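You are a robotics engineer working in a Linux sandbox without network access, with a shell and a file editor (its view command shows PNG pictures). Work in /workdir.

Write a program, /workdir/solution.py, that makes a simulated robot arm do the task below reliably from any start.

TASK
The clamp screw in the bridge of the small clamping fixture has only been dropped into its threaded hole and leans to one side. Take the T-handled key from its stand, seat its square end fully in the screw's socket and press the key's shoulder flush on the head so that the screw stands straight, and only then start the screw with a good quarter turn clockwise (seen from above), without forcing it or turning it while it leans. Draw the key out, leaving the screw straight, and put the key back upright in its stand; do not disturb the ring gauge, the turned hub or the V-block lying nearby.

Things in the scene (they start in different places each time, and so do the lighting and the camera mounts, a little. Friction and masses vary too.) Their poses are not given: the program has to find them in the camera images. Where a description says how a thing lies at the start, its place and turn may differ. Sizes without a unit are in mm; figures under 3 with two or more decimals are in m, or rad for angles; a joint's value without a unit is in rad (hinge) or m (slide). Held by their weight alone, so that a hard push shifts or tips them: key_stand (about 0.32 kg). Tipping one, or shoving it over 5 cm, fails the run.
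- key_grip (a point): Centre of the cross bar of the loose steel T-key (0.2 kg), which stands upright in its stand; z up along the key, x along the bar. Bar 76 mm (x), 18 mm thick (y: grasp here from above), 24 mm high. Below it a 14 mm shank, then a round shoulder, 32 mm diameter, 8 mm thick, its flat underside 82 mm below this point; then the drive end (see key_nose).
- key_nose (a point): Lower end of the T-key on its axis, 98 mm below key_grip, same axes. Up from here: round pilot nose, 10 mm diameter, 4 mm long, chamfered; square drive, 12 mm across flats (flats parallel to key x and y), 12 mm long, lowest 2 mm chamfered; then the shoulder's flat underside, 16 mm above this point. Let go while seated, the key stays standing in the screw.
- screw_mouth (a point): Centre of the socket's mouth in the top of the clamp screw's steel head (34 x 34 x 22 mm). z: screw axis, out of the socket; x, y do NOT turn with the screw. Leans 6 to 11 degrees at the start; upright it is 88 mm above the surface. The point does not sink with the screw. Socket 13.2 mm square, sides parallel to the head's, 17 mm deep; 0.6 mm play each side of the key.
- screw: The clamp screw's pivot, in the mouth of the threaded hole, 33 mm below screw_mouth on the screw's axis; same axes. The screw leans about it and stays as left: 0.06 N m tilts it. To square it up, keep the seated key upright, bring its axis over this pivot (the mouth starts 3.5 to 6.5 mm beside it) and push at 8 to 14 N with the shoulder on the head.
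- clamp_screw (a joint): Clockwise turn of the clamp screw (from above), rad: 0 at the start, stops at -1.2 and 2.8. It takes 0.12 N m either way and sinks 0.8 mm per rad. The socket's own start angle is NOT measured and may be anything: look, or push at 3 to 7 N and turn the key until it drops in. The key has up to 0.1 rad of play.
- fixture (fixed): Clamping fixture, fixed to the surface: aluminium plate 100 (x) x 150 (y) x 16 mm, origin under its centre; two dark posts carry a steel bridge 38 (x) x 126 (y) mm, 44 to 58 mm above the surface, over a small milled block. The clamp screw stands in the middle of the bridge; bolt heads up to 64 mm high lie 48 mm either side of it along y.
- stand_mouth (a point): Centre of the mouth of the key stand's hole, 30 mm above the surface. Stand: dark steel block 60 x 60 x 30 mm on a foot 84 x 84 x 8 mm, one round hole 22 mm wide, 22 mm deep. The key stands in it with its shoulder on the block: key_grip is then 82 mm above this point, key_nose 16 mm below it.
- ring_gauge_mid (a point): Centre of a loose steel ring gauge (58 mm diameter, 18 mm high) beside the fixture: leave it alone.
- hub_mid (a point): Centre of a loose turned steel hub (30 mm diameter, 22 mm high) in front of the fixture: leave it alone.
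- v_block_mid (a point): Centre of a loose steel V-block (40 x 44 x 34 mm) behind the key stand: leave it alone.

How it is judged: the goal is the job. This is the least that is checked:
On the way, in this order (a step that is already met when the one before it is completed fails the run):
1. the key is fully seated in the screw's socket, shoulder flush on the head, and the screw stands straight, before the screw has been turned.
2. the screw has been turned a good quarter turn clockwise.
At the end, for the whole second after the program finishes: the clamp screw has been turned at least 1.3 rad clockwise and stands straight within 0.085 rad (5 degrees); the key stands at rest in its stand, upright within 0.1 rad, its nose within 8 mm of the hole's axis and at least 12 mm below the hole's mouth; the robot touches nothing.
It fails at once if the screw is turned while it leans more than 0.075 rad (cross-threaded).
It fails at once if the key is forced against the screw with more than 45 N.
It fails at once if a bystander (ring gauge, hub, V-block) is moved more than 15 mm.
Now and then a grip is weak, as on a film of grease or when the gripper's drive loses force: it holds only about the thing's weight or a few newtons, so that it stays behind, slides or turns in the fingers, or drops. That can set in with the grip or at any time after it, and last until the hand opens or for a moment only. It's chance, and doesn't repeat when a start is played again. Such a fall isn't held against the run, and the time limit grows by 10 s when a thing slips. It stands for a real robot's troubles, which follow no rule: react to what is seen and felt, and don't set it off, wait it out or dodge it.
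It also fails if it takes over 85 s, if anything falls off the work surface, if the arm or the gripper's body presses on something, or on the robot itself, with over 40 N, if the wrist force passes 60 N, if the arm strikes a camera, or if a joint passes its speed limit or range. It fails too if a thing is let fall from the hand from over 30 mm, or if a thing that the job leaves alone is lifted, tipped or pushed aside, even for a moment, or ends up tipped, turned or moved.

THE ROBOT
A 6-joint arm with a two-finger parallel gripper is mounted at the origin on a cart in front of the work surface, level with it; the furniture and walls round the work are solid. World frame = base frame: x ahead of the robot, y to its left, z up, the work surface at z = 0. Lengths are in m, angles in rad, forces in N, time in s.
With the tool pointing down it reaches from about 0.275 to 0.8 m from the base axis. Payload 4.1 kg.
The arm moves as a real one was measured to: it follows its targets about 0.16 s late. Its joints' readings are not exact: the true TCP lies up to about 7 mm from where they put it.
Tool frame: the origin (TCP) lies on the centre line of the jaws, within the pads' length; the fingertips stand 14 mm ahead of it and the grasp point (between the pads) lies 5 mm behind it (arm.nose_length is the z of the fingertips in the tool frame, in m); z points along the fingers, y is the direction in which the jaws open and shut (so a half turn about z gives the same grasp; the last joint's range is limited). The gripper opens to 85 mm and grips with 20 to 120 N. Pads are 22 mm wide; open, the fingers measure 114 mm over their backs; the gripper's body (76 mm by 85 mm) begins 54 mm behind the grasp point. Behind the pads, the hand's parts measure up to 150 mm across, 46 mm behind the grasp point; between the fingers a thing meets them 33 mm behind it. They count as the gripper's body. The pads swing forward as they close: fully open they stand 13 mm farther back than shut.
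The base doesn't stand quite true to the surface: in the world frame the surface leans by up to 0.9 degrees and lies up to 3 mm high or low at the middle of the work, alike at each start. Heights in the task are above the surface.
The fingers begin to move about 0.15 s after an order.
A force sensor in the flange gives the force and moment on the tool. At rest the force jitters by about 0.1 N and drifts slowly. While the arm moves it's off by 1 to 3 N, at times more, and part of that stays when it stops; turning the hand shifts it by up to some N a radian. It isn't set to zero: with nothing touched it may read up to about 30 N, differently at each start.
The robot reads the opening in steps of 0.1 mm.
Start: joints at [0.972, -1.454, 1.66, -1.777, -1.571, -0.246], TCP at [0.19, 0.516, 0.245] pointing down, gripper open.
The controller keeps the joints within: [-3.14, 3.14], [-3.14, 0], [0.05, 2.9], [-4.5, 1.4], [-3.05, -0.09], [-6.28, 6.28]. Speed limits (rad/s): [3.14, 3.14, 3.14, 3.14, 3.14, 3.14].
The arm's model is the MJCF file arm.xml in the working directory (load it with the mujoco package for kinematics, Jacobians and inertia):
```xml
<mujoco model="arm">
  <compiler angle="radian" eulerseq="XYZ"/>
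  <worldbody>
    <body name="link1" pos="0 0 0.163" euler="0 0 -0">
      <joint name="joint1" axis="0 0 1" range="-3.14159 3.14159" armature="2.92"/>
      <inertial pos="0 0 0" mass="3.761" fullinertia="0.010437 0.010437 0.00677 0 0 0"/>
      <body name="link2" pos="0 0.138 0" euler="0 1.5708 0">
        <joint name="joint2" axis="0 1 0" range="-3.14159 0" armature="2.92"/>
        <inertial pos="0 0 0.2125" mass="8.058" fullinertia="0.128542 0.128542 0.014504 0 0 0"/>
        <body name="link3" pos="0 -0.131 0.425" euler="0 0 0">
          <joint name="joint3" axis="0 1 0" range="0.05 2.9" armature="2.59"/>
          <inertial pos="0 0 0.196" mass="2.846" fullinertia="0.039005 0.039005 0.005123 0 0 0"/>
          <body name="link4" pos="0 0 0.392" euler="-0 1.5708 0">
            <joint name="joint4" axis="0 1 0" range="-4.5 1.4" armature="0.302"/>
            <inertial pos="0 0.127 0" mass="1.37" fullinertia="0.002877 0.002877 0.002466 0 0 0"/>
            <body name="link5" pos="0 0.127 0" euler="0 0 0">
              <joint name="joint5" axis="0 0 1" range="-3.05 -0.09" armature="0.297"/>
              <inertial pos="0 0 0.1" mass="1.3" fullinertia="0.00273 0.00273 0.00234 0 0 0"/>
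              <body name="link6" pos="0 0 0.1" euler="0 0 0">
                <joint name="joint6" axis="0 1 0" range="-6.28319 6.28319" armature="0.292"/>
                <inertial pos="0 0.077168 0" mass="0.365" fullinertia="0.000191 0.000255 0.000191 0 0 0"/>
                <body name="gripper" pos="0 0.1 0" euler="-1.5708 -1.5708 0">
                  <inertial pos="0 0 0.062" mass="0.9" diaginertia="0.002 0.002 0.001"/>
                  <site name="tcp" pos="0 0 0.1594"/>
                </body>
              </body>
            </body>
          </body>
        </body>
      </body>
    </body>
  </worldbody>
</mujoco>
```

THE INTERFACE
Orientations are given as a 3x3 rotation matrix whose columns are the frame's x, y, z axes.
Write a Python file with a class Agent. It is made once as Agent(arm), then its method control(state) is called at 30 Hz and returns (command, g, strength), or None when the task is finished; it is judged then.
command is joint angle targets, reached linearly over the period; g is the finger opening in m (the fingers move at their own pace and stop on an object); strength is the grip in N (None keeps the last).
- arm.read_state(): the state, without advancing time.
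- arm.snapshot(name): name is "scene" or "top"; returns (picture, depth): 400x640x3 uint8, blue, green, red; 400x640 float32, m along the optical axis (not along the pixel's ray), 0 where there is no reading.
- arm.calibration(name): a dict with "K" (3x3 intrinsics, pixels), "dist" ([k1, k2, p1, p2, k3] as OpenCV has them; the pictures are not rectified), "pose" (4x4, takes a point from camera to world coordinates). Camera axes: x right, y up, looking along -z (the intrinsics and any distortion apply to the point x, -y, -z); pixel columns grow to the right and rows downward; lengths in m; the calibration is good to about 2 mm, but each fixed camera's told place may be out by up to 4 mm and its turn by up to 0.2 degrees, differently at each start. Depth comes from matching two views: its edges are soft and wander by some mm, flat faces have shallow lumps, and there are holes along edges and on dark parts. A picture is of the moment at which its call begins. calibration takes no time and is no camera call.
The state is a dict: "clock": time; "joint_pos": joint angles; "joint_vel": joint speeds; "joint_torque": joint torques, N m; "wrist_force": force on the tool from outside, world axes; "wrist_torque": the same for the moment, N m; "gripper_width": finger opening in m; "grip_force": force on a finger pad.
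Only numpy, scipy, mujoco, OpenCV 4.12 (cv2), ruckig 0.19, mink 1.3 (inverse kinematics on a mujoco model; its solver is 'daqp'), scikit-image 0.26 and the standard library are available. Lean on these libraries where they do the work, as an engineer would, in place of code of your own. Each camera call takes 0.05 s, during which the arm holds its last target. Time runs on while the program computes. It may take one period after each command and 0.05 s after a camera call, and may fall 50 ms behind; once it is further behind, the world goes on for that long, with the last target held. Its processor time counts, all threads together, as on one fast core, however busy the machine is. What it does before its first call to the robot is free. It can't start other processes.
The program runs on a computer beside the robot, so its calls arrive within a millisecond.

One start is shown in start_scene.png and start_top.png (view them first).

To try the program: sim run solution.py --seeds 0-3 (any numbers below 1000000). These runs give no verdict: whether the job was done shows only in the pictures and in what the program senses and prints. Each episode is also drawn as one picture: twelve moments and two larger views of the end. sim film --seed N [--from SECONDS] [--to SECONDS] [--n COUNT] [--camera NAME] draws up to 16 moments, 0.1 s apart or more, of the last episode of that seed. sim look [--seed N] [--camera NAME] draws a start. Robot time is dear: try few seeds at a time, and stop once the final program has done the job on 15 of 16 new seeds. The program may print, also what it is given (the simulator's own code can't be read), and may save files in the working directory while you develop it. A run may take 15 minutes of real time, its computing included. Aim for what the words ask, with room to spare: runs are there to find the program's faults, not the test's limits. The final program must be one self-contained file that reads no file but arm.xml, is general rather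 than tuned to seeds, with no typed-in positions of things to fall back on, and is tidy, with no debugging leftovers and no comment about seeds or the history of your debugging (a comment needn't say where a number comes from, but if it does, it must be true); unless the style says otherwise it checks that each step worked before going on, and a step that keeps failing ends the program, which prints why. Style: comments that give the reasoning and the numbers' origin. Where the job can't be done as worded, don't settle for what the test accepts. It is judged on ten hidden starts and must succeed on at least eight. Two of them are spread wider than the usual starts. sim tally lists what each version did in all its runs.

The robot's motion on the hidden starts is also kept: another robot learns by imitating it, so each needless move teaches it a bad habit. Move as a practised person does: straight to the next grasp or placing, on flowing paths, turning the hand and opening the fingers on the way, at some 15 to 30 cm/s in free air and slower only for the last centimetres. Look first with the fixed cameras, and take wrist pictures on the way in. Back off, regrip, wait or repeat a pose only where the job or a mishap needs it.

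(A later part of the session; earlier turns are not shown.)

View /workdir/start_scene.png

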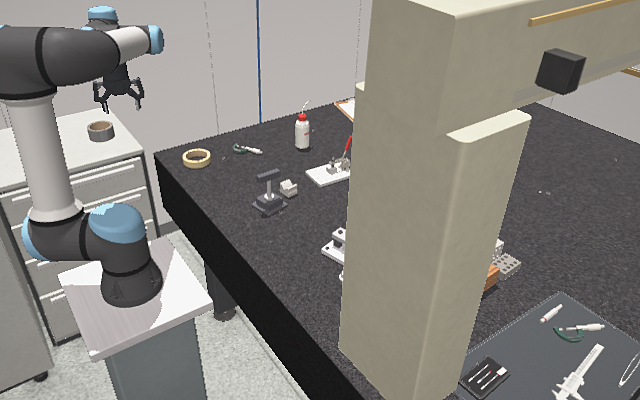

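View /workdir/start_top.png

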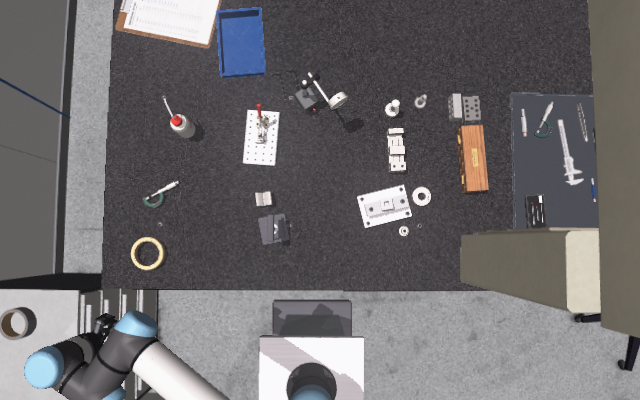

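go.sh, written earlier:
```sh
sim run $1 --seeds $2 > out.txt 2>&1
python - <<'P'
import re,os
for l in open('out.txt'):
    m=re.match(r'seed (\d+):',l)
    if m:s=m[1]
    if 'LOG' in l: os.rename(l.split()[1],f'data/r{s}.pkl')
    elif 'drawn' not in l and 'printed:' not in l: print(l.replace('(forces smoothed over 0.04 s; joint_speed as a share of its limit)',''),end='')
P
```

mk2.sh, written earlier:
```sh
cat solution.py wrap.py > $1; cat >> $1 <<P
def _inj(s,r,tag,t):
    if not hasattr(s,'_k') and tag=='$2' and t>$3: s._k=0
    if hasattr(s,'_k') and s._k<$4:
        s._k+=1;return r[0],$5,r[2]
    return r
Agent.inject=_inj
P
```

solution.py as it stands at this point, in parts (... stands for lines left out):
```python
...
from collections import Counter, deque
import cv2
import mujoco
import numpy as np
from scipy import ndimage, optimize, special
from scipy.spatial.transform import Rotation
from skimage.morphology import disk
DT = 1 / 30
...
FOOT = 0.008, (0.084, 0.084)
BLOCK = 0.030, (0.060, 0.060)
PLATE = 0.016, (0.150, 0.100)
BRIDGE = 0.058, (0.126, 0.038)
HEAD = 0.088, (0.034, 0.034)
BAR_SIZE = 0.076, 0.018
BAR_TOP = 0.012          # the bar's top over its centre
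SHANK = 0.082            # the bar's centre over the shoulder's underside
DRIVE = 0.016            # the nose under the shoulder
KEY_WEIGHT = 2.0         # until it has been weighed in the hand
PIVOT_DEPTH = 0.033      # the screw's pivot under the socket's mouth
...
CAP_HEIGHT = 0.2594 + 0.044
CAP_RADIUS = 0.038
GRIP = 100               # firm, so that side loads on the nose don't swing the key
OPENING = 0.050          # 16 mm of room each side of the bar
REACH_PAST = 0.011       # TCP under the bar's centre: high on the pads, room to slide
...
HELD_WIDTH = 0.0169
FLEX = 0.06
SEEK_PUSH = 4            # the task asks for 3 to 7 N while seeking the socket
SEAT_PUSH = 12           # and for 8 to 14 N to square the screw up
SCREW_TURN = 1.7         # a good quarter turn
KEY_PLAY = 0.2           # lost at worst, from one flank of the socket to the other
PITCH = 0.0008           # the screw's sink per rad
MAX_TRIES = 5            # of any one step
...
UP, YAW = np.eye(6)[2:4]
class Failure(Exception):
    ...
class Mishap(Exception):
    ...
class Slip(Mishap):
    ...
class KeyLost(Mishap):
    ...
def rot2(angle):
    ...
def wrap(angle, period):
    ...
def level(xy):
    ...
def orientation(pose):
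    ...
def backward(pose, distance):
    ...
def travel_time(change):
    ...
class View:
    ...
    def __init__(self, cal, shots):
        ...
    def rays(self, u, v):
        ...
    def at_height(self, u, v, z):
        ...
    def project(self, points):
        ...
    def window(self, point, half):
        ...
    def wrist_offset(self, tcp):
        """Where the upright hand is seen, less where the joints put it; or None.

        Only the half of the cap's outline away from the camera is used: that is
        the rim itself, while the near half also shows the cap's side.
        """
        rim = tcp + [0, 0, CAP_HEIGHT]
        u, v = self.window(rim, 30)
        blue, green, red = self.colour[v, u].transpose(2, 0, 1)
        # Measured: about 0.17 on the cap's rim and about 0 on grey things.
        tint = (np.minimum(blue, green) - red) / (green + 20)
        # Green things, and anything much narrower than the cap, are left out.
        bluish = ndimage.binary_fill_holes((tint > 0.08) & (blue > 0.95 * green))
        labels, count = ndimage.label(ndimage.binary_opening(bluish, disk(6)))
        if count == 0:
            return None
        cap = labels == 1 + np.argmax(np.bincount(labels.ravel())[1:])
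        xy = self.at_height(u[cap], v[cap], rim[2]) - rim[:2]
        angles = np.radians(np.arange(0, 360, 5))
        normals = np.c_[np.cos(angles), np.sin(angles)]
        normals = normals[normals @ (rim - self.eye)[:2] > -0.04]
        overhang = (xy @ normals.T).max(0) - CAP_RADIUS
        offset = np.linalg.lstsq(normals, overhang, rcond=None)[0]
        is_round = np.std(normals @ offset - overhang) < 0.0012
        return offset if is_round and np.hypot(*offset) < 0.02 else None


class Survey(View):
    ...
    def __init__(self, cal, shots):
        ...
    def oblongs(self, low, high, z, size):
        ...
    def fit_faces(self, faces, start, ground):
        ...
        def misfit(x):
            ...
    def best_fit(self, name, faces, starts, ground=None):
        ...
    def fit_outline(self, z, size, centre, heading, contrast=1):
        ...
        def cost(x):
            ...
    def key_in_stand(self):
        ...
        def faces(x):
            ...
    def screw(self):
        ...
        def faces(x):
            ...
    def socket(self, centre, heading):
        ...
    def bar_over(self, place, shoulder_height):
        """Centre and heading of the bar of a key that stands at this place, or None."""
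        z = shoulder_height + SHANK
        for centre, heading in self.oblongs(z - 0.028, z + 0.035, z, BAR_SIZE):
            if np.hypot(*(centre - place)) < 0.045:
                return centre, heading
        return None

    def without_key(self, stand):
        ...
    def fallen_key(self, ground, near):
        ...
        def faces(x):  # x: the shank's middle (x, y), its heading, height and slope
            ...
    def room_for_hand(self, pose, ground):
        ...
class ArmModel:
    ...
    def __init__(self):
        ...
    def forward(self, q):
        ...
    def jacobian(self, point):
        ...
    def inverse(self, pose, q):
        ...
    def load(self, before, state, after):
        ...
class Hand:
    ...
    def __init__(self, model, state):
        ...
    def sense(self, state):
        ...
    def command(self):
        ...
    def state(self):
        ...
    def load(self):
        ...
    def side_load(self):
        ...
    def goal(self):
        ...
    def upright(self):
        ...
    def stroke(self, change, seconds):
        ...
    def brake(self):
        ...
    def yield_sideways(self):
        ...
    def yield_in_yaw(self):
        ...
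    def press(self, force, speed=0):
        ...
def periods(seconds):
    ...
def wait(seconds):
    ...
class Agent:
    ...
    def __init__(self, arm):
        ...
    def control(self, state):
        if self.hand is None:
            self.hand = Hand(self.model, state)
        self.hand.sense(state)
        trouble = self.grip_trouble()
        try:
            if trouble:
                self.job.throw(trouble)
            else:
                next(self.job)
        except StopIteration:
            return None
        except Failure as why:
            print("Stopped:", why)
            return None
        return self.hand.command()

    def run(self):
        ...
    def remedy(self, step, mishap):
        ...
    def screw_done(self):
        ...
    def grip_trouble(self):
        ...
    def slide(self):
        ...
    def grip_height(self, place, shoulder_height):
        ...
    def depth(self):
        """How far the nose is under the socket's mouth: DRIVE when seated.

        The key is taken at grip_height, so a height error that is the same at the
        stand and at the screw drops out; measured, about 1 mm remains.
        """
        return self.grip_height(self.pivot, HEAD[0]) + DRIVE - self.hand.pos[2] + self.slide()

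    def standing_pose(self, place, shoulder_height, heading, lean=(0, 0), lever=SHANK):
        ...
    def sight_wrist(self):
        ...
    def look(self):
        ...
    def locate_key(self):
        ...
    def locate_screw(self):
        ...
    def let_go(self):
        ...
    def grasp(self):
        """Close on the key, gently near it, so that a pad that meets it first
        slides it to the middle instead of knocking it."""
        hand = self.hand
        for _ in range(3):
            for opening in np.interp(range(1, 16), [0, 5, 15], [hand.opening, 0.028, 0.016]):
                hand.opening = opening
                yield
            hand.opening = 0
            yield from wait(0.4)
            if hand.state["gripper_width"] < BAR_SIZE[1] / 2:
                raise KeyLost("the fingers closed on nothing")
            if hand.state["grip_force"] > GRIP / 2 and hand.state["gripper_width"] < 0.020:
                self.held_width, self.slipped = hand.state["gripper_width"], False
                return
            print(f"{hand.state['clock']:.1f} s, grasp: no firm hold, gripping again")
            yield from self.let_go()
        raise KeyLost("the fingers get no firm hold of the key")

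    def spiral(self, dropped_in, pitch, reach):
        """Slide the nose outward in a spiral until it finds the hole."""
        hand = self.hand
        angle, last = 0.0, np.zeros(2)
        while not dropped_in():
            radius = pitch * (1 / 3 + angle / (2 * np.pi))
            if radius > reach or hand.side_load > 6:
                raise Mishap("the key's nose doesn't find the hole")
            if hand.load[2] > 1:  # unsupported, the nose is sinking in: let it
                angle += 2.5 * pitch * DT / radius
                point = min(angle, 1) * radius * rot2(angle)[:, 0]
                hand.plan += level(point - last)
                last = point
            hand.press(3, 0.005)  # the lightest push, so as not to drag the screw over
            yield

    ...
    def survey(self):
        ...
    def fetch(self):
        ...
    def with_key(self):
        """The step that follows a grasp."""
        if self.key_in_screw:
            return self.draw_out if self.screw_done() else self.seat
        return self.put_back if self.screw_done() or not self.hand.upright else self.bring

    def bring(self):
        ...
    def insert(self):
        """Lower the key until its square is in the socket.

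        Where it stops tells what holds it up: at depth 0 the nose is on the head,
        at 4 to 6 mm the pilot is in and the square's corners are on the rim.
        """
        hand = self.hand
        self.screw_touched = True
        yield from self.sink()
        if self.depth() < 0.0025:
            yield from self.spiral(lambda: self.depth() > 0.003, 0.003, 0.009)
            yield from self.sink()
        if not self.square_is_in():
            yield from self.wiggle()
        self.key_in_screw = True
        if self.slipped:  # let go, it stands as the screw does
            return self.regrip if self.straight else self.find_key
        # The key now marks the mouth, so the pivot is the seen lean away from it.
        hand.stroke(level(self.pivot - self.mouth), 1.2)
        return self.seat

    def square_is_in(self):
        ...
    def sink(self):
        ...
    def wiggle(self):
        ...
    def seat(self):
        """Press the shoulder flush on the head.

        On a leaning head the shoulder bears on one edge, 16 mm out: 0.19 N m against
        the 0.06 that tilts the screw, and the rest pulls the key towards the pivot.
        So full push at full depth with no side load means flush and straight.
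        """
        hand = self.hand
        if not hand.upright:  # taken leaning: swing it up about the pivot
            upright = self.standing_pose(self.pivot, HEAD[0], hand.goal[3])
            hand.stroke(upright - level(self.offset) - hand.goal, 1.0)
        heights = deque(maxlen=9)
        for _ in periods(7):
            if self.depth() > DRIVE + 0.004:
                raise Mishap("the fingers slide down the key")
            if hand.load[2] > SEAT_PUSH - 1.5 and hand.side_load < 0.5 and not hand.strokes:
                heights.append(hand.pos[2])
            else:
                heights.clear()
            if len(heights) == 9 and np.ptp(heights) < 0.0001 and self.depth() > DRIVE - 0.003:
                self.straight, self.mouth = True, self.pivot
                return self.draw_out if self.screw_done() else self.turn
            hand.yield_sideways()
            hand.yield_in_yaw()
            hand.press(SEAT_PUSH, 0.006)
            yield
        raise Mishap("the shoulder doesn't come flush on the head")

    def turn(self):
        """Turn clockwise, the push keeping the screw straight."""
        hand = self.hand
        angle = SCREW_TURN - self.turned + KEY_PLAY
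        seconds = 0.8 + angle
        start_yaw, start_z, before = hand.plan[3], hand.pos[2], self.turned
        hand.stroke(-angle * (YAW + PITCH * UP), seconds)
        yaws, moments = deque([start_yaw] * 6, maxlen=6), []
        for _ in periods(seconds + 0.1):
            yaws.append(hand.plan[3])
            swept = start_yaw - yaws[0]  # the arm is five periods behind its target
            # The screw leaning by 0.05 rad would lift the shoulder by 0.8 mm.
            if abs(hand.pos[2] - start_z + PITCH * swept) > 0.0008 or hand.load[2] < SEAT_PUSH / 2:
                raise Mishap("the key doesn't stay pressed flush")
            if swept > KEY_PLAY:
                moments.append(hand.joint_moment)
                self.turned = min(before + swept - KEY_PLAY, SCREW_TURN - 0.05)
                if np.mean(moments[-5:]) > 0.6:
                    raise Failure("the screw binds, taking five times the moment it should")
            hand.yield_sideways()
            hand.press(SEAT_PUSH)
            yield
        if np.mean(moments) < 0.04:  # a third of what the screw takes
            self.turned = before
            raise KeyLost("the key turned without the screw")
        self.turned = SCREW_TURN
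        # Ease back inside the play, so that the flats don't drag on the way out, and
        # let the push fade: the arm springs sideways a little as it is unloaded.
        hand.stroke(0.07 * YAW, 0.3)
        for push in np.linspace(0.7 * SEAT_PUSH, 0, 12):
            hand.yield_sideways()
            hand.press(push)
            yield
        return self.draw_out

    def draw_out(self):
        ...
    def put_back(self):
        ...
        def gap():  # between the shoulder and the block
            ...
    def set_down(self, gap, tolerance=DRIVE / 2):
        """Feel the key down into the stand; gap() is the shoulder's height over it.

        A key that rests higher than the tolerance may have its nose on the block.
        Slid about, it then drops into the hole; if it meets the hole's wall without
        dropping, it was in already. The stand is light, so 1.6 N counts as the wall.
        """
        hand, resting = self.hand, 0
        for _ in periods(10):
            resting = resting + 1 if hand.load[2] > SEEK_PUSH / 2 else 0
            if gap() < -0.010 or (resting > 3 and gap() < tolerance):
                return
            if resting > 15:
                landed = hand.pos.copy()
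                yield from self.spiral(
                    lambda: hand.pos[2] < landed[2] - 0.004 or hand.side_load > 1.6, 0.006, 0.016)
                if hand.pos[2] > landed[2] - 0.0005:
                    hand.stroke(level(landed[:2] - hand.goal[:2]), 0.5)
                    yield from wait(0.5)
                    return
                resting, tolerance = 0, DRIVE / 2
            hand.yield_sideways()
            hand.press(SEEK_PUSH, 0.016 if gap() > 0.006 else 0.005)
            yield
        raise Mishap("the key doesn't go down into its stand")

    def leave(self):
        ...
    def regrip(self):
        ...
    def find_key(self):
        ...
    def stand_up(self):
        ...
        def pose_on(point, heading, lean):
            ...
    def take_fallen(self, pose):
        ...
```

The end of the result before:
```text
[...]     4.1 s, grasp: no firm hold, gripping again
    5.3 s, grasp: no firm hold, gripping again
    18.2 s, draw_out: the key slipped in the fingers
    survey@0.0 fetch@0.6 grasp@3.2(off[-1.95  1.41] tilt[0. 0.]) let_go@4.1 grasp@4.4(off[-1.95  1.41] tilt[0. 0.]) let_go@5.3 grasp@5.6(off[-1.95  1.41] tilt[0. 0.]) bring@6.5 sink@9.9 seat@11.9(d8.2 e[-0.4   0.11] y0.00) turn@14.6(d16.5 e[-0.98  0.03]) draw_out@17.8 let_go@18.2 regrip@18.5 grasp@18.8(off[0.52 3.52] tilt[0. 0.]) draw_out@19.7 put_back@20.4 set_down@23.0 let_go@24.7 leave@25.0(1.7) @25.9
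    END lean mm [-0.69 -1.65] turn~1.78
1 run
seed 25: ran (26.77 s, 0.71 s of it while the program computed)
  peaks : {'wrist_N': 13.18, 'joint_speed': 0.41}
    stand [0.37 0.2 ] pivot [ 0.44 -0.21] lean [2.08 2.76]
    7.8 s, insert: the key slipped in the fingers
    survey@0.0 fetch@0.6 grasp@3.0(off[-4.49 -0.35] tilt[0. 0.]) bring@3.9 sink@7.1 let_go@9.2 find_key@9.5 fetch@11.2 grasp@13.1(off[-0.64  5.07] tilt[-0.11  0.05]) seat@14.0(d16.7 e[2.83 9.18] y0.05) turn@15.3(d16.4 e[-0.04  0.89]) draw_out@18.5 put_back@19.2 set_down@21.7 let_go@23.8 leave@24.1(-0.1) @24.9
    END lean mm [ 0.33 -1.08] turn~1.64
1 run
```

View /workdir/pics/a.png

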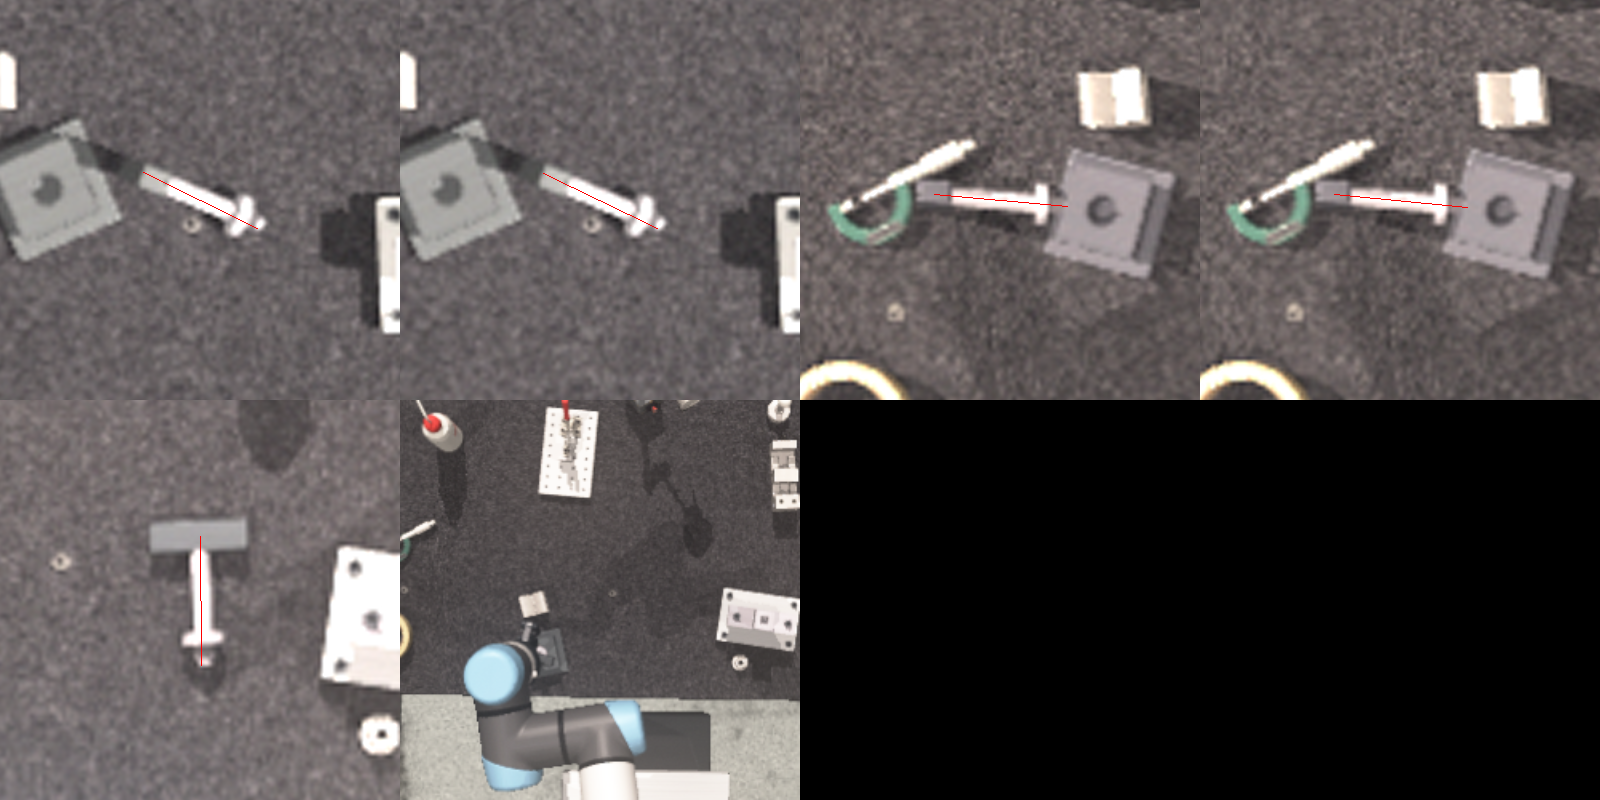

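```bash
cd /workdir; python v9.py 20; cat > v11.py <<'E'
from solution import *
import pickle
np.set_printoptions(precision=3,suppress=True)
log,sh=pickle.load(open('data/r20.pkl','rb'))
S0=Survey(sh[0][2],[s[3] for s in sh[:4]]);st,_=S0.key_in_stand();G=S0.without_key(st)
S=Survey(sh[0][2],[s[3] for s in sh[-9:-5]]);print(st,S.fallen_key(G,st-[0,.15]))
E
python v11.py
```

View /workdir/pics/a.png

```text
20 19.6667 [0.573 0.132 0.009] [-0.15   0.985  0.09 ]
20 20.475 [0.574 0.133 0.009] [-0.167  0.982  0.09 ]
[0.517 0.171] (array([0.573, 0.132, 0.009]), array([-0.15 ,  0.985,  0.09 ]), np.False_)
```

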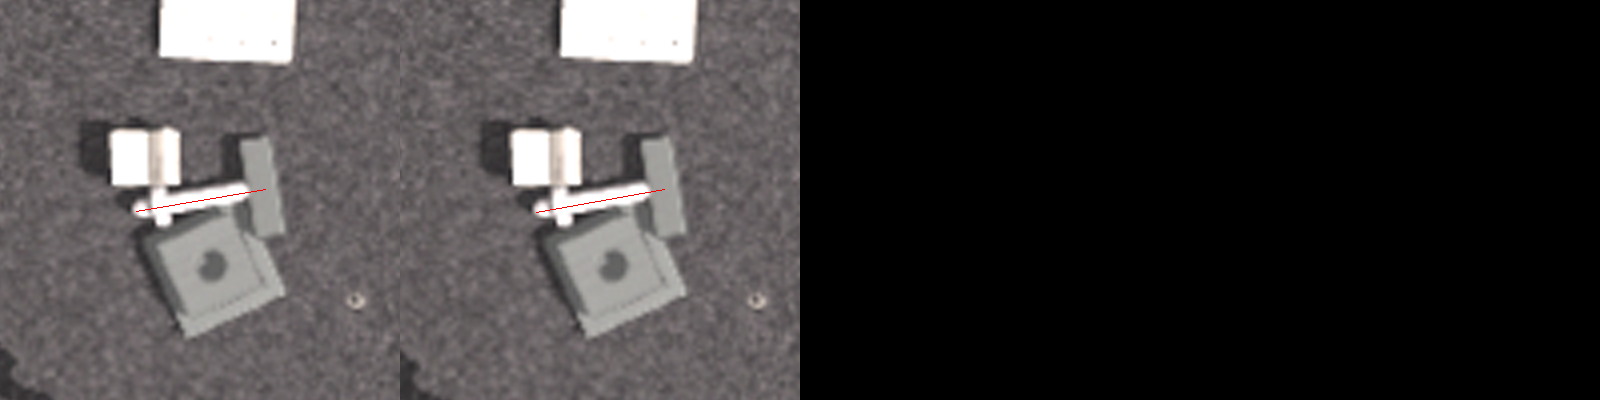

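```bash
cd /workdir; cat ed.py - > ed1.py <<'E'
R("        for _ in range(3):\n            for opening","        for _ in range(MAX_TRIES):\n            for opening")
R("return self.draw_out if self.screw_done() else self.seat","return self.seat")
R("return self.draw_out if self.screw_done() else self.turn","return self.ease_off if self.screw_done() else self.turn")
B("        # Ease back inside","        for push in",'''        # Back inside the play, so that the flats don't drag on the way out.
        hand.stroke(0.07 * YAW, 0.3)
        return self.ease_off

    def ease_off(self):
        """Let the push fade: the arm springs sideways a little as it is unloaded."""
        hand = self.hand
''')
R("self.depth() > DRIVE + 0.004","self.depth() > DRIVE + 0.005")
R("self.depth() > DRIVE - 0.003","self.depth() > DRIVE - 0.004")
R("self.spiral(lambda: self.depth() > 0.003, 0.003, 0.009)","self.spiral(\n                lambda: self.depth() > 0.003 or hand.side_load > 3, pitch=0.003, reach=0.009)")
R("hand.side_load > 1.6, 0.006, 0.016)","hand.side_load > 1.6,\n                    pitch=0.006, reach=0.016)")
R("if radius > reach or hand.side_load > 6:","if radius > reach:")
R("measured, about 1 mm remains","measured, up to about 1.5 mm remains")
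R('''                next(self.job)
''','''                next(self.job)
            return self.hand.command()
''')
R('''            return None
        return self.hand.command()
''','''            return None
''')
open('solution.py','w').write(s)
E
python ed1.py; sed -n '/^class Agent/,$p' solution.py; awk 'length>100' solution.py
```

```bash
cd /workdir; bash mk2.sh t4.py put_back 0.6 8 .022; bash go.sh t4.py 26-29
```

```text
class Agent:
    """Each step is a generator that yields once a period and returns the next step."""

    def __init__(self, arm):
        self.arm = arm
        self.model = ArmModel()
        self.hand = None
        self.job = self.run()
        # Places are kept in the top camera's coordinates; less `offset` they are the arm's.
        self.offset = np.zeros(2)
        self.stand = self.pivot = self.mouth = self.socket_heading = None
        self.first_scene = self.scene = None
        self.key_pose = None         # the hand pose in which to take the key
        self.key_in_screw = False
        self.screw_touched = False   # since it was last seen
        self.held_width = None       # the opening read when the key was taken
        self.slipped = False         # since the key was taken
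        self.straight = False        # the screw has been squared up
        self.turned = 0.0            # the least that the screw has been turned

    def control(self, state):
        if self.hand is None:
            self.hand = Hand(self.model, state)
        self.hand.sense(state)
        trouble = self.grip_trouble()
        try:
            if trouble:
                self.job.throw(trouble)
            else:
                next(self.job)
            return self.hand.command()
        except StopIteration:
            return None
        except Failure as why:
            print("Stopped:", why)
            return None

    def run(self):
        step, tries = self.survey, Counter()
        while step:
            tries[step] += 1
            if tries[step] > MAX_TRIES:
                raise Failure(f"the step '{step.__name__}' has been tried {MAX_TRIES} times")
            try:
                step = yield from step()
            except Mishap as mishap:
                print(f"{self.hand.state['clock']:.1f} s, {step.__name__}: {mishap}")
                self.hand.brake()
                step = self.remedy(step, mishap)

    def remedy(self, step, mishap):
        """The step to go on with. A key that has slipped may sit askew in the hand,
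        so it is stood up, in the screw or in its stand, and taken afresh."""
        if isinstance(mishap, KeyLost) or step in (self.seat, self.stand_up):
            return self.find_key
        if step == self.turn:
            return self.regrip
        over_socket = np.hypot(*(self.hand.goal[:2] + self.offset - self.mouth)) < 0.004
        if step in (self.insert, self.draw_out) or (step == self.bring and over_socket):
            return self.insert if isinstance(mishap, Slip) else self.draw_out
        return self.put_back

    def screw_done(self):
        return self.straight and self.turned >= SCREW_TURN

    # ---- helpers of the steps

    def grip_trouble(self):
        """A mishap of the grip that shows in this period, if any."""
        if self.held_width is None:
            return None
        width, force = self.hand.state["gripper_width"], self.hand.state["grip_force"]
        if width < BAR_SIZE[1] / 2:
            self.held_width = None
            return KeyLost("the key has left the fingers")
        # Two steps of the reading; one can be rounding.
        if not self.slipped and (force < GRIP / 2 or abs(width - self.held_width) > 0.00016):
            self.slipped = True
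            return Slip("the key slipped in the fingers")
        return None

    def slide(self):
        """How far the key has slid down the pads, from the fingers' flex."""
        slide = (HELD_WIDTH - self.hand.state["gripper_width"]) / FLEX
        return np.clip(slide, 0, 0.035) if self.slipped else 0.0

    def grip_height(self, place, shoulder_height):
        """The TCP's height on a key whose shoulder is this high over the surface."""
        surface = self.first_scene.slope @ (place - self.stand)
        return surface + shoulder_height + SHANK - REACH_PAST

    def depth(self):
        """How far the nose is under the socket's mouth: DRIVE when seated.

        The key is taken at grip_height, so a height error that is the same at the
        stand and at the screw drops out; measured, up to about 1.5 mm remains.
        """
        return self.grip_height(self.pivot, HEAD[0]) + DRIVE - self.hand.pos[2] + self.slide()

    def standing_pose(self, place, shoulder_height, heading, lean=(0, 0), lever=SHANK):
        """The hand pose on a key that stands at a place, leaning about a point
        `lever` under its bar; `lean` is the level part of the key's axis."""
        arm = lever - REACH_PAST
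        z = self.grip_height(place, shoulder_height) - arm * np.dot(lean, lean) / 2
        return np.r_[place + arm * np.array(lean), z, heading, -lean[1], lean[0]]

    def sight_wrist(self):
        """Measure the camera-to-arm offset here and bend the path to suit."""
        tcp = self.model.forward(self.arm.read_state()["joint_pos"])[0]
        offset = View(self.arm.calibration("top"), [self.arm.snapshot("top")]).wrist_offset(tcp)
        if offset is not None:
            self.hand.stroke(level(self.offset - offset), 0.4)
            self.offset = offset

    def look(self):
        # Four pictures halve the depth's noise.
        return Survey(self.arm.calibration("top"), [self.arm.snapshot("top") for _ in range(4)])

    def locate_key(self):
        self.stand, heading = self.scene.key_in_stand()
        self.key_pose = self.standing_pose(self.stand, BLOCK[0], heading)

    def locate_screw(self):
        self.pivot, self.mouth, self.socket_heading = self.scene.screw()
        self.screw_touched = False
        # 2.2 mm is 0.067 rad; a straight screw's mouth is seen up to about 1.6 mm off.
        self.straight = self.straight and np.hypot(*(self.mouth - self.pivot)) < 0.0022

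    def let_go(self):
        self.held_width = None
        self.hand.opening = OPENING
        yield from wait(0.3)

    def grasp(self):
        """Close on the key, gently near it, so that a pad that meets it first
        slides it to the middle instead of knocking it."""
        hand = self.hand
        for _ in range(MAX_TRIES):
            for opening in np.interp(range(1, 16), [0, 5, 15], [hand.opening, 0.028, 0.016]):
                hand.opening = opening
                yield
            hand.opening = 0
            yield from wait(0.4)
            if hand.state["gripper_width"] < BAR_SIZE[1] / 2:
                raise KeyLost("the fingers closed on nothing")
            if hand.state["grip_force"] > GRIP / 2 and hand.state["gripper_width"] < 0.020:
                self.held_width, self.slipped = hand.state["gripper_width"], False
                return
            print(f"{hand.state['clock']:.1f} s, grasp: no firm hold, gripping again")
            yield from self.let_go()
        raise KeyLost("the fingers get no firm hold of the key")

    def spiral(self, dropped_in, pitch, reach):
        """Slide the nose outward in a spiral until it finds the hole."""
        hand = self.hand
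        angle, last = 0.0, np.zeros(2)
        while not dropped_in():
            radius = pitch * (1 / 3 + angle / (2 * np.pi))
            if radius > reach:
                raise Mishap("the key's nose doesn't find the hole")
            if hand.load[2] > 1:  # unsupported, the nose is sinking in: let it
                angle += 2.5 * pitch * DT / radius
                point = min(angle, 1) * radius * rot2(angle)[:, 0]
                hand.plan += level(point - last)
                last = point
            hand.press(3, 0.005)  # the lightest push, so as not to drag the screw over
            yield

    # ---- the steps

    def survey(self):
        self.first_scene = self.scene = self.look()
        self.locate_key()
        self.locate_screw()
        yield
        return self.fetch

    def fetch(self):
        """Swing over to the key, come down along its axis and take it."""
        hand = self.hand
        change = self.key_pose - level(self.offset) - hand.goal
        change[3] = wrap(change[3], np.pi)
        # From 65 mm back the fingertips clear the bar's top by 28 mm.
        back = backward(self.key_pose, 0.065)
        seconds = travel_time(change + back)
        hand.stroke(change + back, seconds)
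        yield from wait(seconds - 0.45)
        hand.stroke(-back, 1.1)
        yield from wait(0.25)
        if hand.upright:
            self.sight_wrist()
        yield from wait(0.7)
        yield from self.grasp()
        return self.with_key()

    def with_key(self):
        """The step that follows a grasp."""
        if self.key_in_screw:
            return self.seat
        return self.put_back if self.screw_done() or not self.hand.upright else self.bring

    def bring(self):
        """Lift the key from its stand and carry it to just over the socket."""
        hand = self.hand
        over = self.grip_height(self.pivot, HEAD[0]) + DRIVE + 0.014
        hand.stroke(UP * (over - hand.goal[2]), 1.1)
        yield from wait(0.5)  # by now the nose is well out of the stand
        change = level(self.mouth - self.offset - hand.goal[:2])
        change[3] = wrap(self.socket_heading - hand.goal[3], np.pi / 2)
        seconds = travel_time(change) + 0.1
        hand.stroke(change, seconds)
        yield from wait(seconds - 0.1)
        self.sight_wrist()
        hand.stroke(-0.007 * UP, 0.35)
        for _ in periods(0.7):
            hand.give -= 0.005 * DT * UP
            yield
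        # Sinking steadily and touching nothing yet: the moment to zero the force.
        hand.tare[:3] = np.median(hand.loads, 0)[:3]
        return self.insert

    def insert(self):
        """Lower the key until its square is in the socket.

        Where it stops tells what holds it up: at depth 0 the nose is on the head,
        at 4 to 6 mm the pilot is in and the square's corners are on the rim.
        """
        hand = self.hand
        self.screw_touched = True
        yield from self.sink()
        if self.depth() < 0.0025:
            yield from self.spiral(
                lambda: self.depth() > 0.003 or hand.side_load > 3, pitch=0.003, reach=0.009)
            yield from self.sink()
        if not self.square_is_in():
            yield from self.wiggle()
        self.key_in_screw = True
        if self.slipped:  # let go, it stands as the screw does
            return self.regrip if self.straight else self.find_key
        # The key now marks the mouth, so the pivot is the seen lean away from it.
        hand.stroke(level(self.pivot - self.mouth), 1.2)
        return self.seat

    def square_is_in(self):
        return self.depth() > 0.008

    def sink(self):
        """Go down, giving way to the chamfers, until the square is in or the key rests."""
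        hand, heights = self.hand, deque(maxlen=10)
        for _ in periods(6):
            heights.append(hand.pos[2])
            resting = len(heights) == 10 and np.ptp(heights) < 0.0001
            if self.square_is_in() or (resting and hand.load[2] > SEEK_PUSH / 2):
                return
            hand.yield_sideways()
            if self.depth() > 0.003:
                hand.yield_in_yaw()
            # A loose key leaves its weight on the screw and the pads must slide too.
            hand.press(7 if self.slipped else SEEK_PUSH, 0.006)
            yield

    def wiggle(self):
        """Turn the key to and fro on the rim until the square drops in.

        It turns only while the rim carries it and turns back at half the moment
        that the screw takes, so that the leaning screw is not driven. Once the
        chamfers engage, they are left to turn the key the rest of the way.
        """
        hand = self.hand
        first = np.copysign(1, np.mean(hand.loads, 0)[3])  # the way the chamfers urge
        for end in hand.plan[3] + first * np.array([0.15, -0.2, 0.8, -0.8]):
            way = np.sign(end - hand.plan[3])
            for _ in periods(10):
                if self.square_is_in():
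                    return
                if way * (end - hand.plan[3]) < 0 or way * hand.load[3] < -0.06:
                    break
                if hand.load[2] > 0.7 * SEEK_PUSH:
                    hand.plan += way * 0.2 * DT * YAW
                hand.yield_sideways()
                hand.yield_in_yaw()
                hand.press(SEEK_PUSH, 0.006)
                yield
        raise Mishap("the square doesn't drop into the socket")

    def seat(self):
        """Press the shoulder flush on the head.

        On a leaning head the shoulder bears on one edge, 16 mm out: 0.19 N m against
        the 0.06 that tilts the screw, and the rest pulls the key towards the pivot.
        So full push at full depth with no side load means flush and straight.
        """
        hand = self.hand
        if not hand.upright:  # taken leaning: swing it up about the pivot
            upright = self.standing_pose(self.pivot, HEAD[0], hand.goal[3])
            hand.stroke(upright - level(self.offset) - hand.goal, 1.0)
        heights = deque(maxlen=9)
        for _ in periods(7):
            if self.depth() > DRIVE + 0.005:
                raise Mishap("the fingers slide down the key")
            if hand.load[2] > SEAT_PUSH - 1.5 and hand.side_load < 0.5 and not hand.strokes:
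                heights.append(hand.pos[2])
            else:
                heights.clear()
            if len(heights) == 9 and np.ptp(heights) < 0.0001 and self.depth() > DRIVE - 0.004:
                self.straight, self.mouth = True, self.pivot
                return self.ease_off if self.screw_done() else self.turn
            hand.yield_sideways()
            hand.yield_in_yaw()
            hand.press(SEAT_PUSH, 0.006)
            yield
        raise Mishap("the shoulder doesn't come flush on the head")

    def turn(self):
        """Turn clockwise, the push keeping the screw straight."""
        hand = self.hand
        angle = SCREW_TURN - self.turned + KEY_PLAY
        seconds = 0.8 + angle
        start_yaw, start_z, before = hand.plan[3], hand.pos[2], self.turned
        hand.stroke(-angle * (YAW + PITCH * UP), seconds)
        yaws, moments = deque([start_yaw] * 6, maxlen=6), []
        for _ in periods(seconds + 0.1):
            yaws.append(hand.plan[3])
            swept = start_yaw - yaws[0]  # the arm is five periods behind its target
            # The screw leaning by 0.05 rad would lift the shoulder by 0.8 mm.
            if abs(hand.pos[2] - start_z + PITCH * swept) > 0.0008 or hand.load[2] < SEAT_PUSH / 2:
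                raise Mishap("the key doesn't stay pressed flush")
            if swept > KEY_PLAY:
                moments.append(hand.joint_moment)
                self.turned = min(before + swept - KEY_PLAY, SCREW_TURN - 0.05)
                if np.mean(moments[-5:]) > 0.6:
                    raise Failure("the screw binds, taking five times the moment it should")
            hand.yield_sideways()
            hand.press(SEAT_PUSH)
            yield
        if np.mean(moments) < 0.04:  # a third of what the screw takes
            self.turned = before
            raise KeyLost("the key turned without the screw")
        self.turned = SCREW_TURN
        # Back inside the play, so that the flats don't drag on the way out.
        hand.stroke(0.07 * YAW, 0.3)
        return self.ease_off

    def ease_off(self):
        """Let the push fade: the arm springs sideways a little as it is unloaded."""
        hand = self.hand
        for push in np.linspace(0.7 * SEAT_PUSH, 0, 12):
            hand.yield_sideways()
            hand.press(push)
            yield
        return self.draw_out

    def draw_out(self):
        """Lift the key straight out, giving way sideways to leave the screw as it is."""
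        hand = self.hand
        clear = self.grip_height(self.pivot, HEAD[0]) + DRIVE + 0.022 + self.slide()
        hand.stroke(UP * (clear - hand.goal[2]), 1.1)
        while self.depth() > -0.002 and hand.strokes:
            if hand.load[2] < -20:
                raise Failure("the key is stuck in the socket")
            hand.yield_sideways()
            yield
        self.key_in_screw = False
        return self.put_back

    def put_back(self):
        """Carry the key to its stand and set its shoulder down on the block."""
        hand = self.hand
        home = self.grip_height(self.stand, BLOCK[0])

        def gap():  # between the shoulder and the block
            return hand.pos[2] - home - self.slide()

        change = level(self.stand - self.offset - hand.goal[:2])
        change[4:] = -hand.goal[4:]
        seconds = travel_time(change) + 0.1
        far = np.hypot(*change[:2]) > 0.04
        clear = self.grip_height(self.pivot, HEAD[0]) + DRIVE + 0.014 + self.slide()
        if far and hand.goal[2] < clear:  # the key has slid and hangs low
            hand.stroke(UP * (clear - hand.goal[2]), 0.5)
            yield from wait(0.25)
        hand.stroke(change, seconds)
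        if far:
            yield from wait(seconds - 0.55)
        hand.stroke(UP * min(home + self.slide() + DRIVE + 0.006 - hand.goal[2], 0), 1.0)
        yield from wait(0.45)
        if far:
            self.sight_wrist()
        yield from wait(0.4)
        yield from self.set_down(gap)
        if not self.screw_done():
            return self.find_key if self.screw_touched else self.regrip
        # After a slip the hand's height doesn't prove where the key is: look.
        return self.find_key if self.slipped else self.leave

    def set_down(self, gap, tolerance=DRIVE / 2):
        """Feel the key down into the stand; gap() is the shoulder's height over it.

        A key that rests higher than the tolerance may have its nose on the block.
        Slid about, it then drops into the hole; if it meets the hole's wall without
        dropping, it was in already. The stand is light, so 1.6 N counts as the wall.
        """
        hand, resting = self.hand, 0
        for _ in periods(10):
            resting = resting + 1 if hand.load[2] > SEEK_PUSH / 2 else 0
            if gap() < -0.010 or (resting > 3 and gap() < tolerance):
                return
            if resting > 15:
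                landed = hand.pos.copy()
                yield from self.spiral(
                    lambda: hand.pos[2] < landed[2] - 0.004 or hand.side_load > 1.6,
                    pitch=0.006, reach=0.016)
                if hand.pos[2] > landed[2] - 0.0005:
                    hand.stroke(level(landed[:2] - hand.goal[:2]), 0.5)
                    yield from wait(0.5)
                    return
                resting, tolerance = 0, DRIVE / 2
            hand.yield_sideways()
            hand.press(SEEK_PUSH, 0.016 if gap() > 0.006 else 0.005)
            yield
        raise Mishap("the key doesn't go down into its stand")

    def leave(self):
        yield from self.let_go()
        self.hand.stroke(0.065 * UP, 0.7)
        yield from wait(0.85)

    # ---- after a mishap

    def regrip(self):
        """Let the key stand where it is and take it again at the proper height."""
        hand = self.hand
        place = (self.pivot, HEAD[0]) if self.key_in_screw else (self.stand, BLOCK[0])
        yield from self.let_go()
        hand.stroke(UP * (self.grip_height(*place) - hand.goal[2]), 0.4)
        yield from wait(0.3)
        yield from self.grasp()
        return self.with_key()

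    def find_key(self):
        """Draw the empty hand out of the camera's way and see where the key is."""
        hand = self.hand
        yield from self.let_go()
        above = self.grip_height(self.pivot, HEAD[0]) + 0.075
        hand.stroke(UP * (above - hand.goal[2]), 0.9)
        yield from wait(0.6)
        # Drawn in to x = 0.29 the hand hides little but the cart and the table's edge.
        change = np.r_[0.29 - hand.goal[0], 0, 0, 0, -hand.goal[4:]]
        hand.stroke(change, travel_time(change))
        yield from wait(travel_time(change))
        self.scene = scene = self.look()

        bar = scene.bar_over(self.pivot, HEAD[0])
        self.key_in_screw = bar is not None
        if self.key_in_screw:
            # The key rests flush on the head, so its lean is the screw's.
            x = scene.fit_outline(HEAD[0] + SHANK, BAR_SIZE, *bar, contrast=-1)
            lever, self.straight = SHANK + PIVOT_DEPTH, False
            lean = (x[:2] - self.pivot) / lever
            self.key_pose = self.standing_pose(self.pivot, HEAD[0], x[2], lean, lever)
            return self.fetch
        bar = scene.bar_over(self.stand, BLOCK[0])
        if bar is None:
            return self.stand_up
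        lean = (bar[0] - self.stand) / SHANK
        if np.hypot(*lean) > 0.2:  # less than this, and it would have fallen upright
            self.key_pose = self.standing_pose(self.stand, BLOCK[0], bar[1], lean)
            return self.fetch
        self.locate_key()
        try:
            self.locate_screw()
        except Failure:  # the arm can hide the fixture; it was seen before
            print("the screw is out of sight: going by what was last known of it")
        return None if self.screw_done() else self.fetch

    def stand_up(self):
        """Take the fallen key and stand it in its stand.

        The hand holds it aslant, so that the right angle through which the key must
        swing is shared: it leans over the bar to take it, the other way to stand it.
        """
        hand = self.hand
        ground = self.first_scene.without_key(self.stand)
        bar, way, on_edge = self.scene.fallen_key(ground, (self.stand + self.pivot) / 2)
        heading = np.arctan2(way[1], way[0])
        # A key on edge offers its bar. A flat one is held 52 mm down its shank, clear of
        # bar and shoulder, where the surface lets the fingertips only just pass its axis.
        hold, past = (0, 0.010) if on_edge else (0.052, 0.004)

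        def pose_on(point, heading, lean):
            """Leaning toward `heading`, the fingertips just past the point."""
            pose = np.r_[point, heading, lean * rot2(heading)[:, 1]]
            return pose + backward(pose, self.arm.nose_length - past)

        for slant in np.radians([55, 65, 45, 72]):  # between the hand's axis and the key's
            pose = pose_on(bar + hold * way, heading, slant - np.arccos(-way[2]))
            if self.scene.room_for_hand(pose, ground):
                break
        else:
            raise Failure("the key has fallen where the hand can't get at it")
        yield from self.take_fallen(pose - level(self.offset))

        # At the stand the hand leans away from the fixture, square to the arm or a
        # little toward the base, where the arm has reach to spare.
        azimuth = np.arctan2(self.stand[1], self.stand[0])
        away = azimuth + 1.8 * np.sign(azimuth - np.arctan2(self.pivot[1], self.pivot[0]))
        final = away + np.clip(wrap(heading - away, 2 * np.pi), -0.25, 0.25)
        home = pose_on([*(self.stand - self.offset), BLOCK[0] + SHANK - hold], final, slant)
        high = 0.21  # the key's ends, within 10 cm of the hold, swing clear of the screw
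        hand.stroke(UP * (high - hand.goal[2]), 1.4)
        yield from wait(0.9)
        change = home - hand.goal
        change[2:4] = 0, wrap(final - heading, 2 * np.pi)
        if abs(hand.q[5] - change[3]) > 5:  # the other way round, for the last joint's range
            change[3] += 2 * np.pi * np.sign(hand.q[5])
        hand.stroke(change, travel_time(change))
        yield from wait(travel_time(change) - 0.5)
        hand.stroke(UP * (home[2] + DRIVE + 0.012 - high), 1.1)
        yield from wait(1.1)
        yield from self.set_down(lambda: hand.pos[2] - home[2], tolerance=0.004)
        yield from self.let_go()
        hand.stroke(backward(home, 0.08), 0.9)
        yield from wait(0.4)
        return self.find_key

    def take_fallen(self, pose):
        """Come down over the lying key, by feel since the fingertips may all but
        touch the surface, and close on it."""
        hand = self.hand
        change = pose + 0.012 * UP - hand.goal
        change[3] = wrap(change[3], np.pi)
        hand.opening = 0.036
        seconds = travel_time(change)
        hand.stroke(change - change[2] * UP, seconds)
        yield from wait(seconds - 0.6)
        hand.stroke(change[2] * UP, 1.5)
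        yield from wait(1.7)
        free = np.median(hand.loads, 0)[2]
        while hand.goal[2] > pose[2] - 0.004 and hand.loads[-1][2] < free + 3:
            hand.plan -= 0.008 * DT * UP
            yield
        # Closing swings the pads about 1.5 mm further out: leave room for that.
        hand.stroke(UP * (hand.pos[2] + 0.001 - hand.goal[2]), 0.15)
        yield from self.grasp()
        self.slipped = True  # a makeshift hold: only losing the key counts from here
```

```text
seed 26: ran (37.5 s, 1.65 s of it while the program computed)
  peaks : {'wrist_N': 12.06, 'joint_speed': 0.69}
    stand [0.52 0.17] pivot [ 0.53 -0.23] lean [-3.42  2.74]
    16.4 s, put_back: the key slipped in the fingers
    16.8 s, put_back: the key has left the fingers
    survey@0.0 fetch@0.6 grasp@3.4(off[-6.29  7.13] tilt[0. 0.]) bring@4.3 sink@7.5 seat@9.6(d8.2 e[-0.09  0.26] y0.00) turn@11.7(d15.7 e[-0.42  0.38]) ease_off@14.5 draw_out@14.9 put_back@15.6 let_go@16.8 find_key@17.1 take_fallen@19.1 grasp@24.6(off[-3.45  9.9 ] tilt[-0.66 -0.23]) stand_up@25.5 set_down@29.8 let_go@32.3 stand_up@32.6 let_go@33.0 find_key@33.3 @35.1
    END lean mm [ 0.08 -0.03] turn~1.72
seed 27: ran (37.43 s, 1.68 s of it while the program computed)
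  peaks : {'wrist_N': 10.82, 'joint_speed': 0.58}
    stand [0.53 0.19] pivot [ 0.45 -0.09] lean [2.34 3.64]
    16.8 s, put_back: the key slipped in the fingers
    17.1 s, put_back: the key has left the fingers
    survey@0.0 fetch@0.7 grasp@3.4(off[-0.42  1.97] tilt[0. 0.]) bring@4.3 sink@7.1 seat@9.3(d8.2 e[-0.35  0.95] y-0.00) turn@12.1(d17.5 e[-0.01  2.15]) ease_off@14.9 draw_out@15.3 put_back@16.0 let_go@17.1 find_key@17.4 take_fallen@19.3 grasp@24.9(off[3.3  4.69] tilt[-0.66  0.24]) stand_up@25.8 set_down@29.4 let_go@32.3 stand_up@32.6 let_go@33.0 find_key@33.3 @35.1
    END lean mm [ 0.12 -0.01] turn~1.72
seed 28: ran (39.52 s, 1.83 s of it while the program computed)
  peaks : {'wrist_N': 10.87, 'joint_speed': 0.65}
    stand [0.55 0.28] pivot [ 0.54 -0.18] lean [4.83 2.37]
    4.2 s, grasp: no firm hold, gripping again
    18.6 s, put_back: the key slipped in the fingers
    19.0 s, put_back: the key has left the fingers
    survey@0.0 fetch@0.7 grasp@3.3(off[-4.36  7.96] tilt[0. 0.]) let_go@4.2 grasp@4.5(off[-4.36  7.96] tilt[0. 0.]) bring@5.4 sink@8.8 seat@10.9(d8.0 e[-0.78  1.44] y-0.00) turn@13.9(d16.2 e[-1.37  2.04]) ease_off@16.7 draw_out@17.1 put_back@17.8 let_go@19.0 find_key@19.3 take_fallen@21.3 grasp@27.0(off[ 0.5  10.17] tilt[-0.6   0.36]) stand_up@27.9 set_down@31.4 let_go@34.2 stand_up@34.5 let_go@34.9 find_key@35.2 @37.0
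    END lean mm [ 0.22 -0.4 ] turn~1.71
seed 29: ran (38.15 s, 1.63 s of it while the program computed)
  peaks : {'wrist_N': 10.68, 'joint_speed': 0.56}
    stand [0.43 0.14] pivot [ 0.43 -0.17] lean [5.63 2.63]
    16.4 s, put_back: the key slipped in the fingers
    16.8 s, put_back: the key has left the fingers
    survey@0.0 fetch@0.6 grasp@3.3(off[-3.9   3.57] tilt[0. 0.]) bring@4.2 sink@7.0 seat@9.1(d8.2 e[-0.03  1.35] y0.00) turn@11.8(d16.1 e[-0.16  1.92]) ease_off@14.6 draw_out@15.0 put_back@15.7 let_go@16.8 find_key@17.1 take_fallen@18.8 grasp@24.2(off[0.51 7.64] tilt[-0.66  0.24]) stand_up@25.1 set_down@28.9 spiral@30.7(d135.3 e[ -0.7  313.39] y-0.69) set_down@31.8 let_go@33.2 stand_up@33.5 let_go@33.9 find_key@34.2 @35.8
    END lean mm [0.21 0.15] turn~1.70
4 run
```

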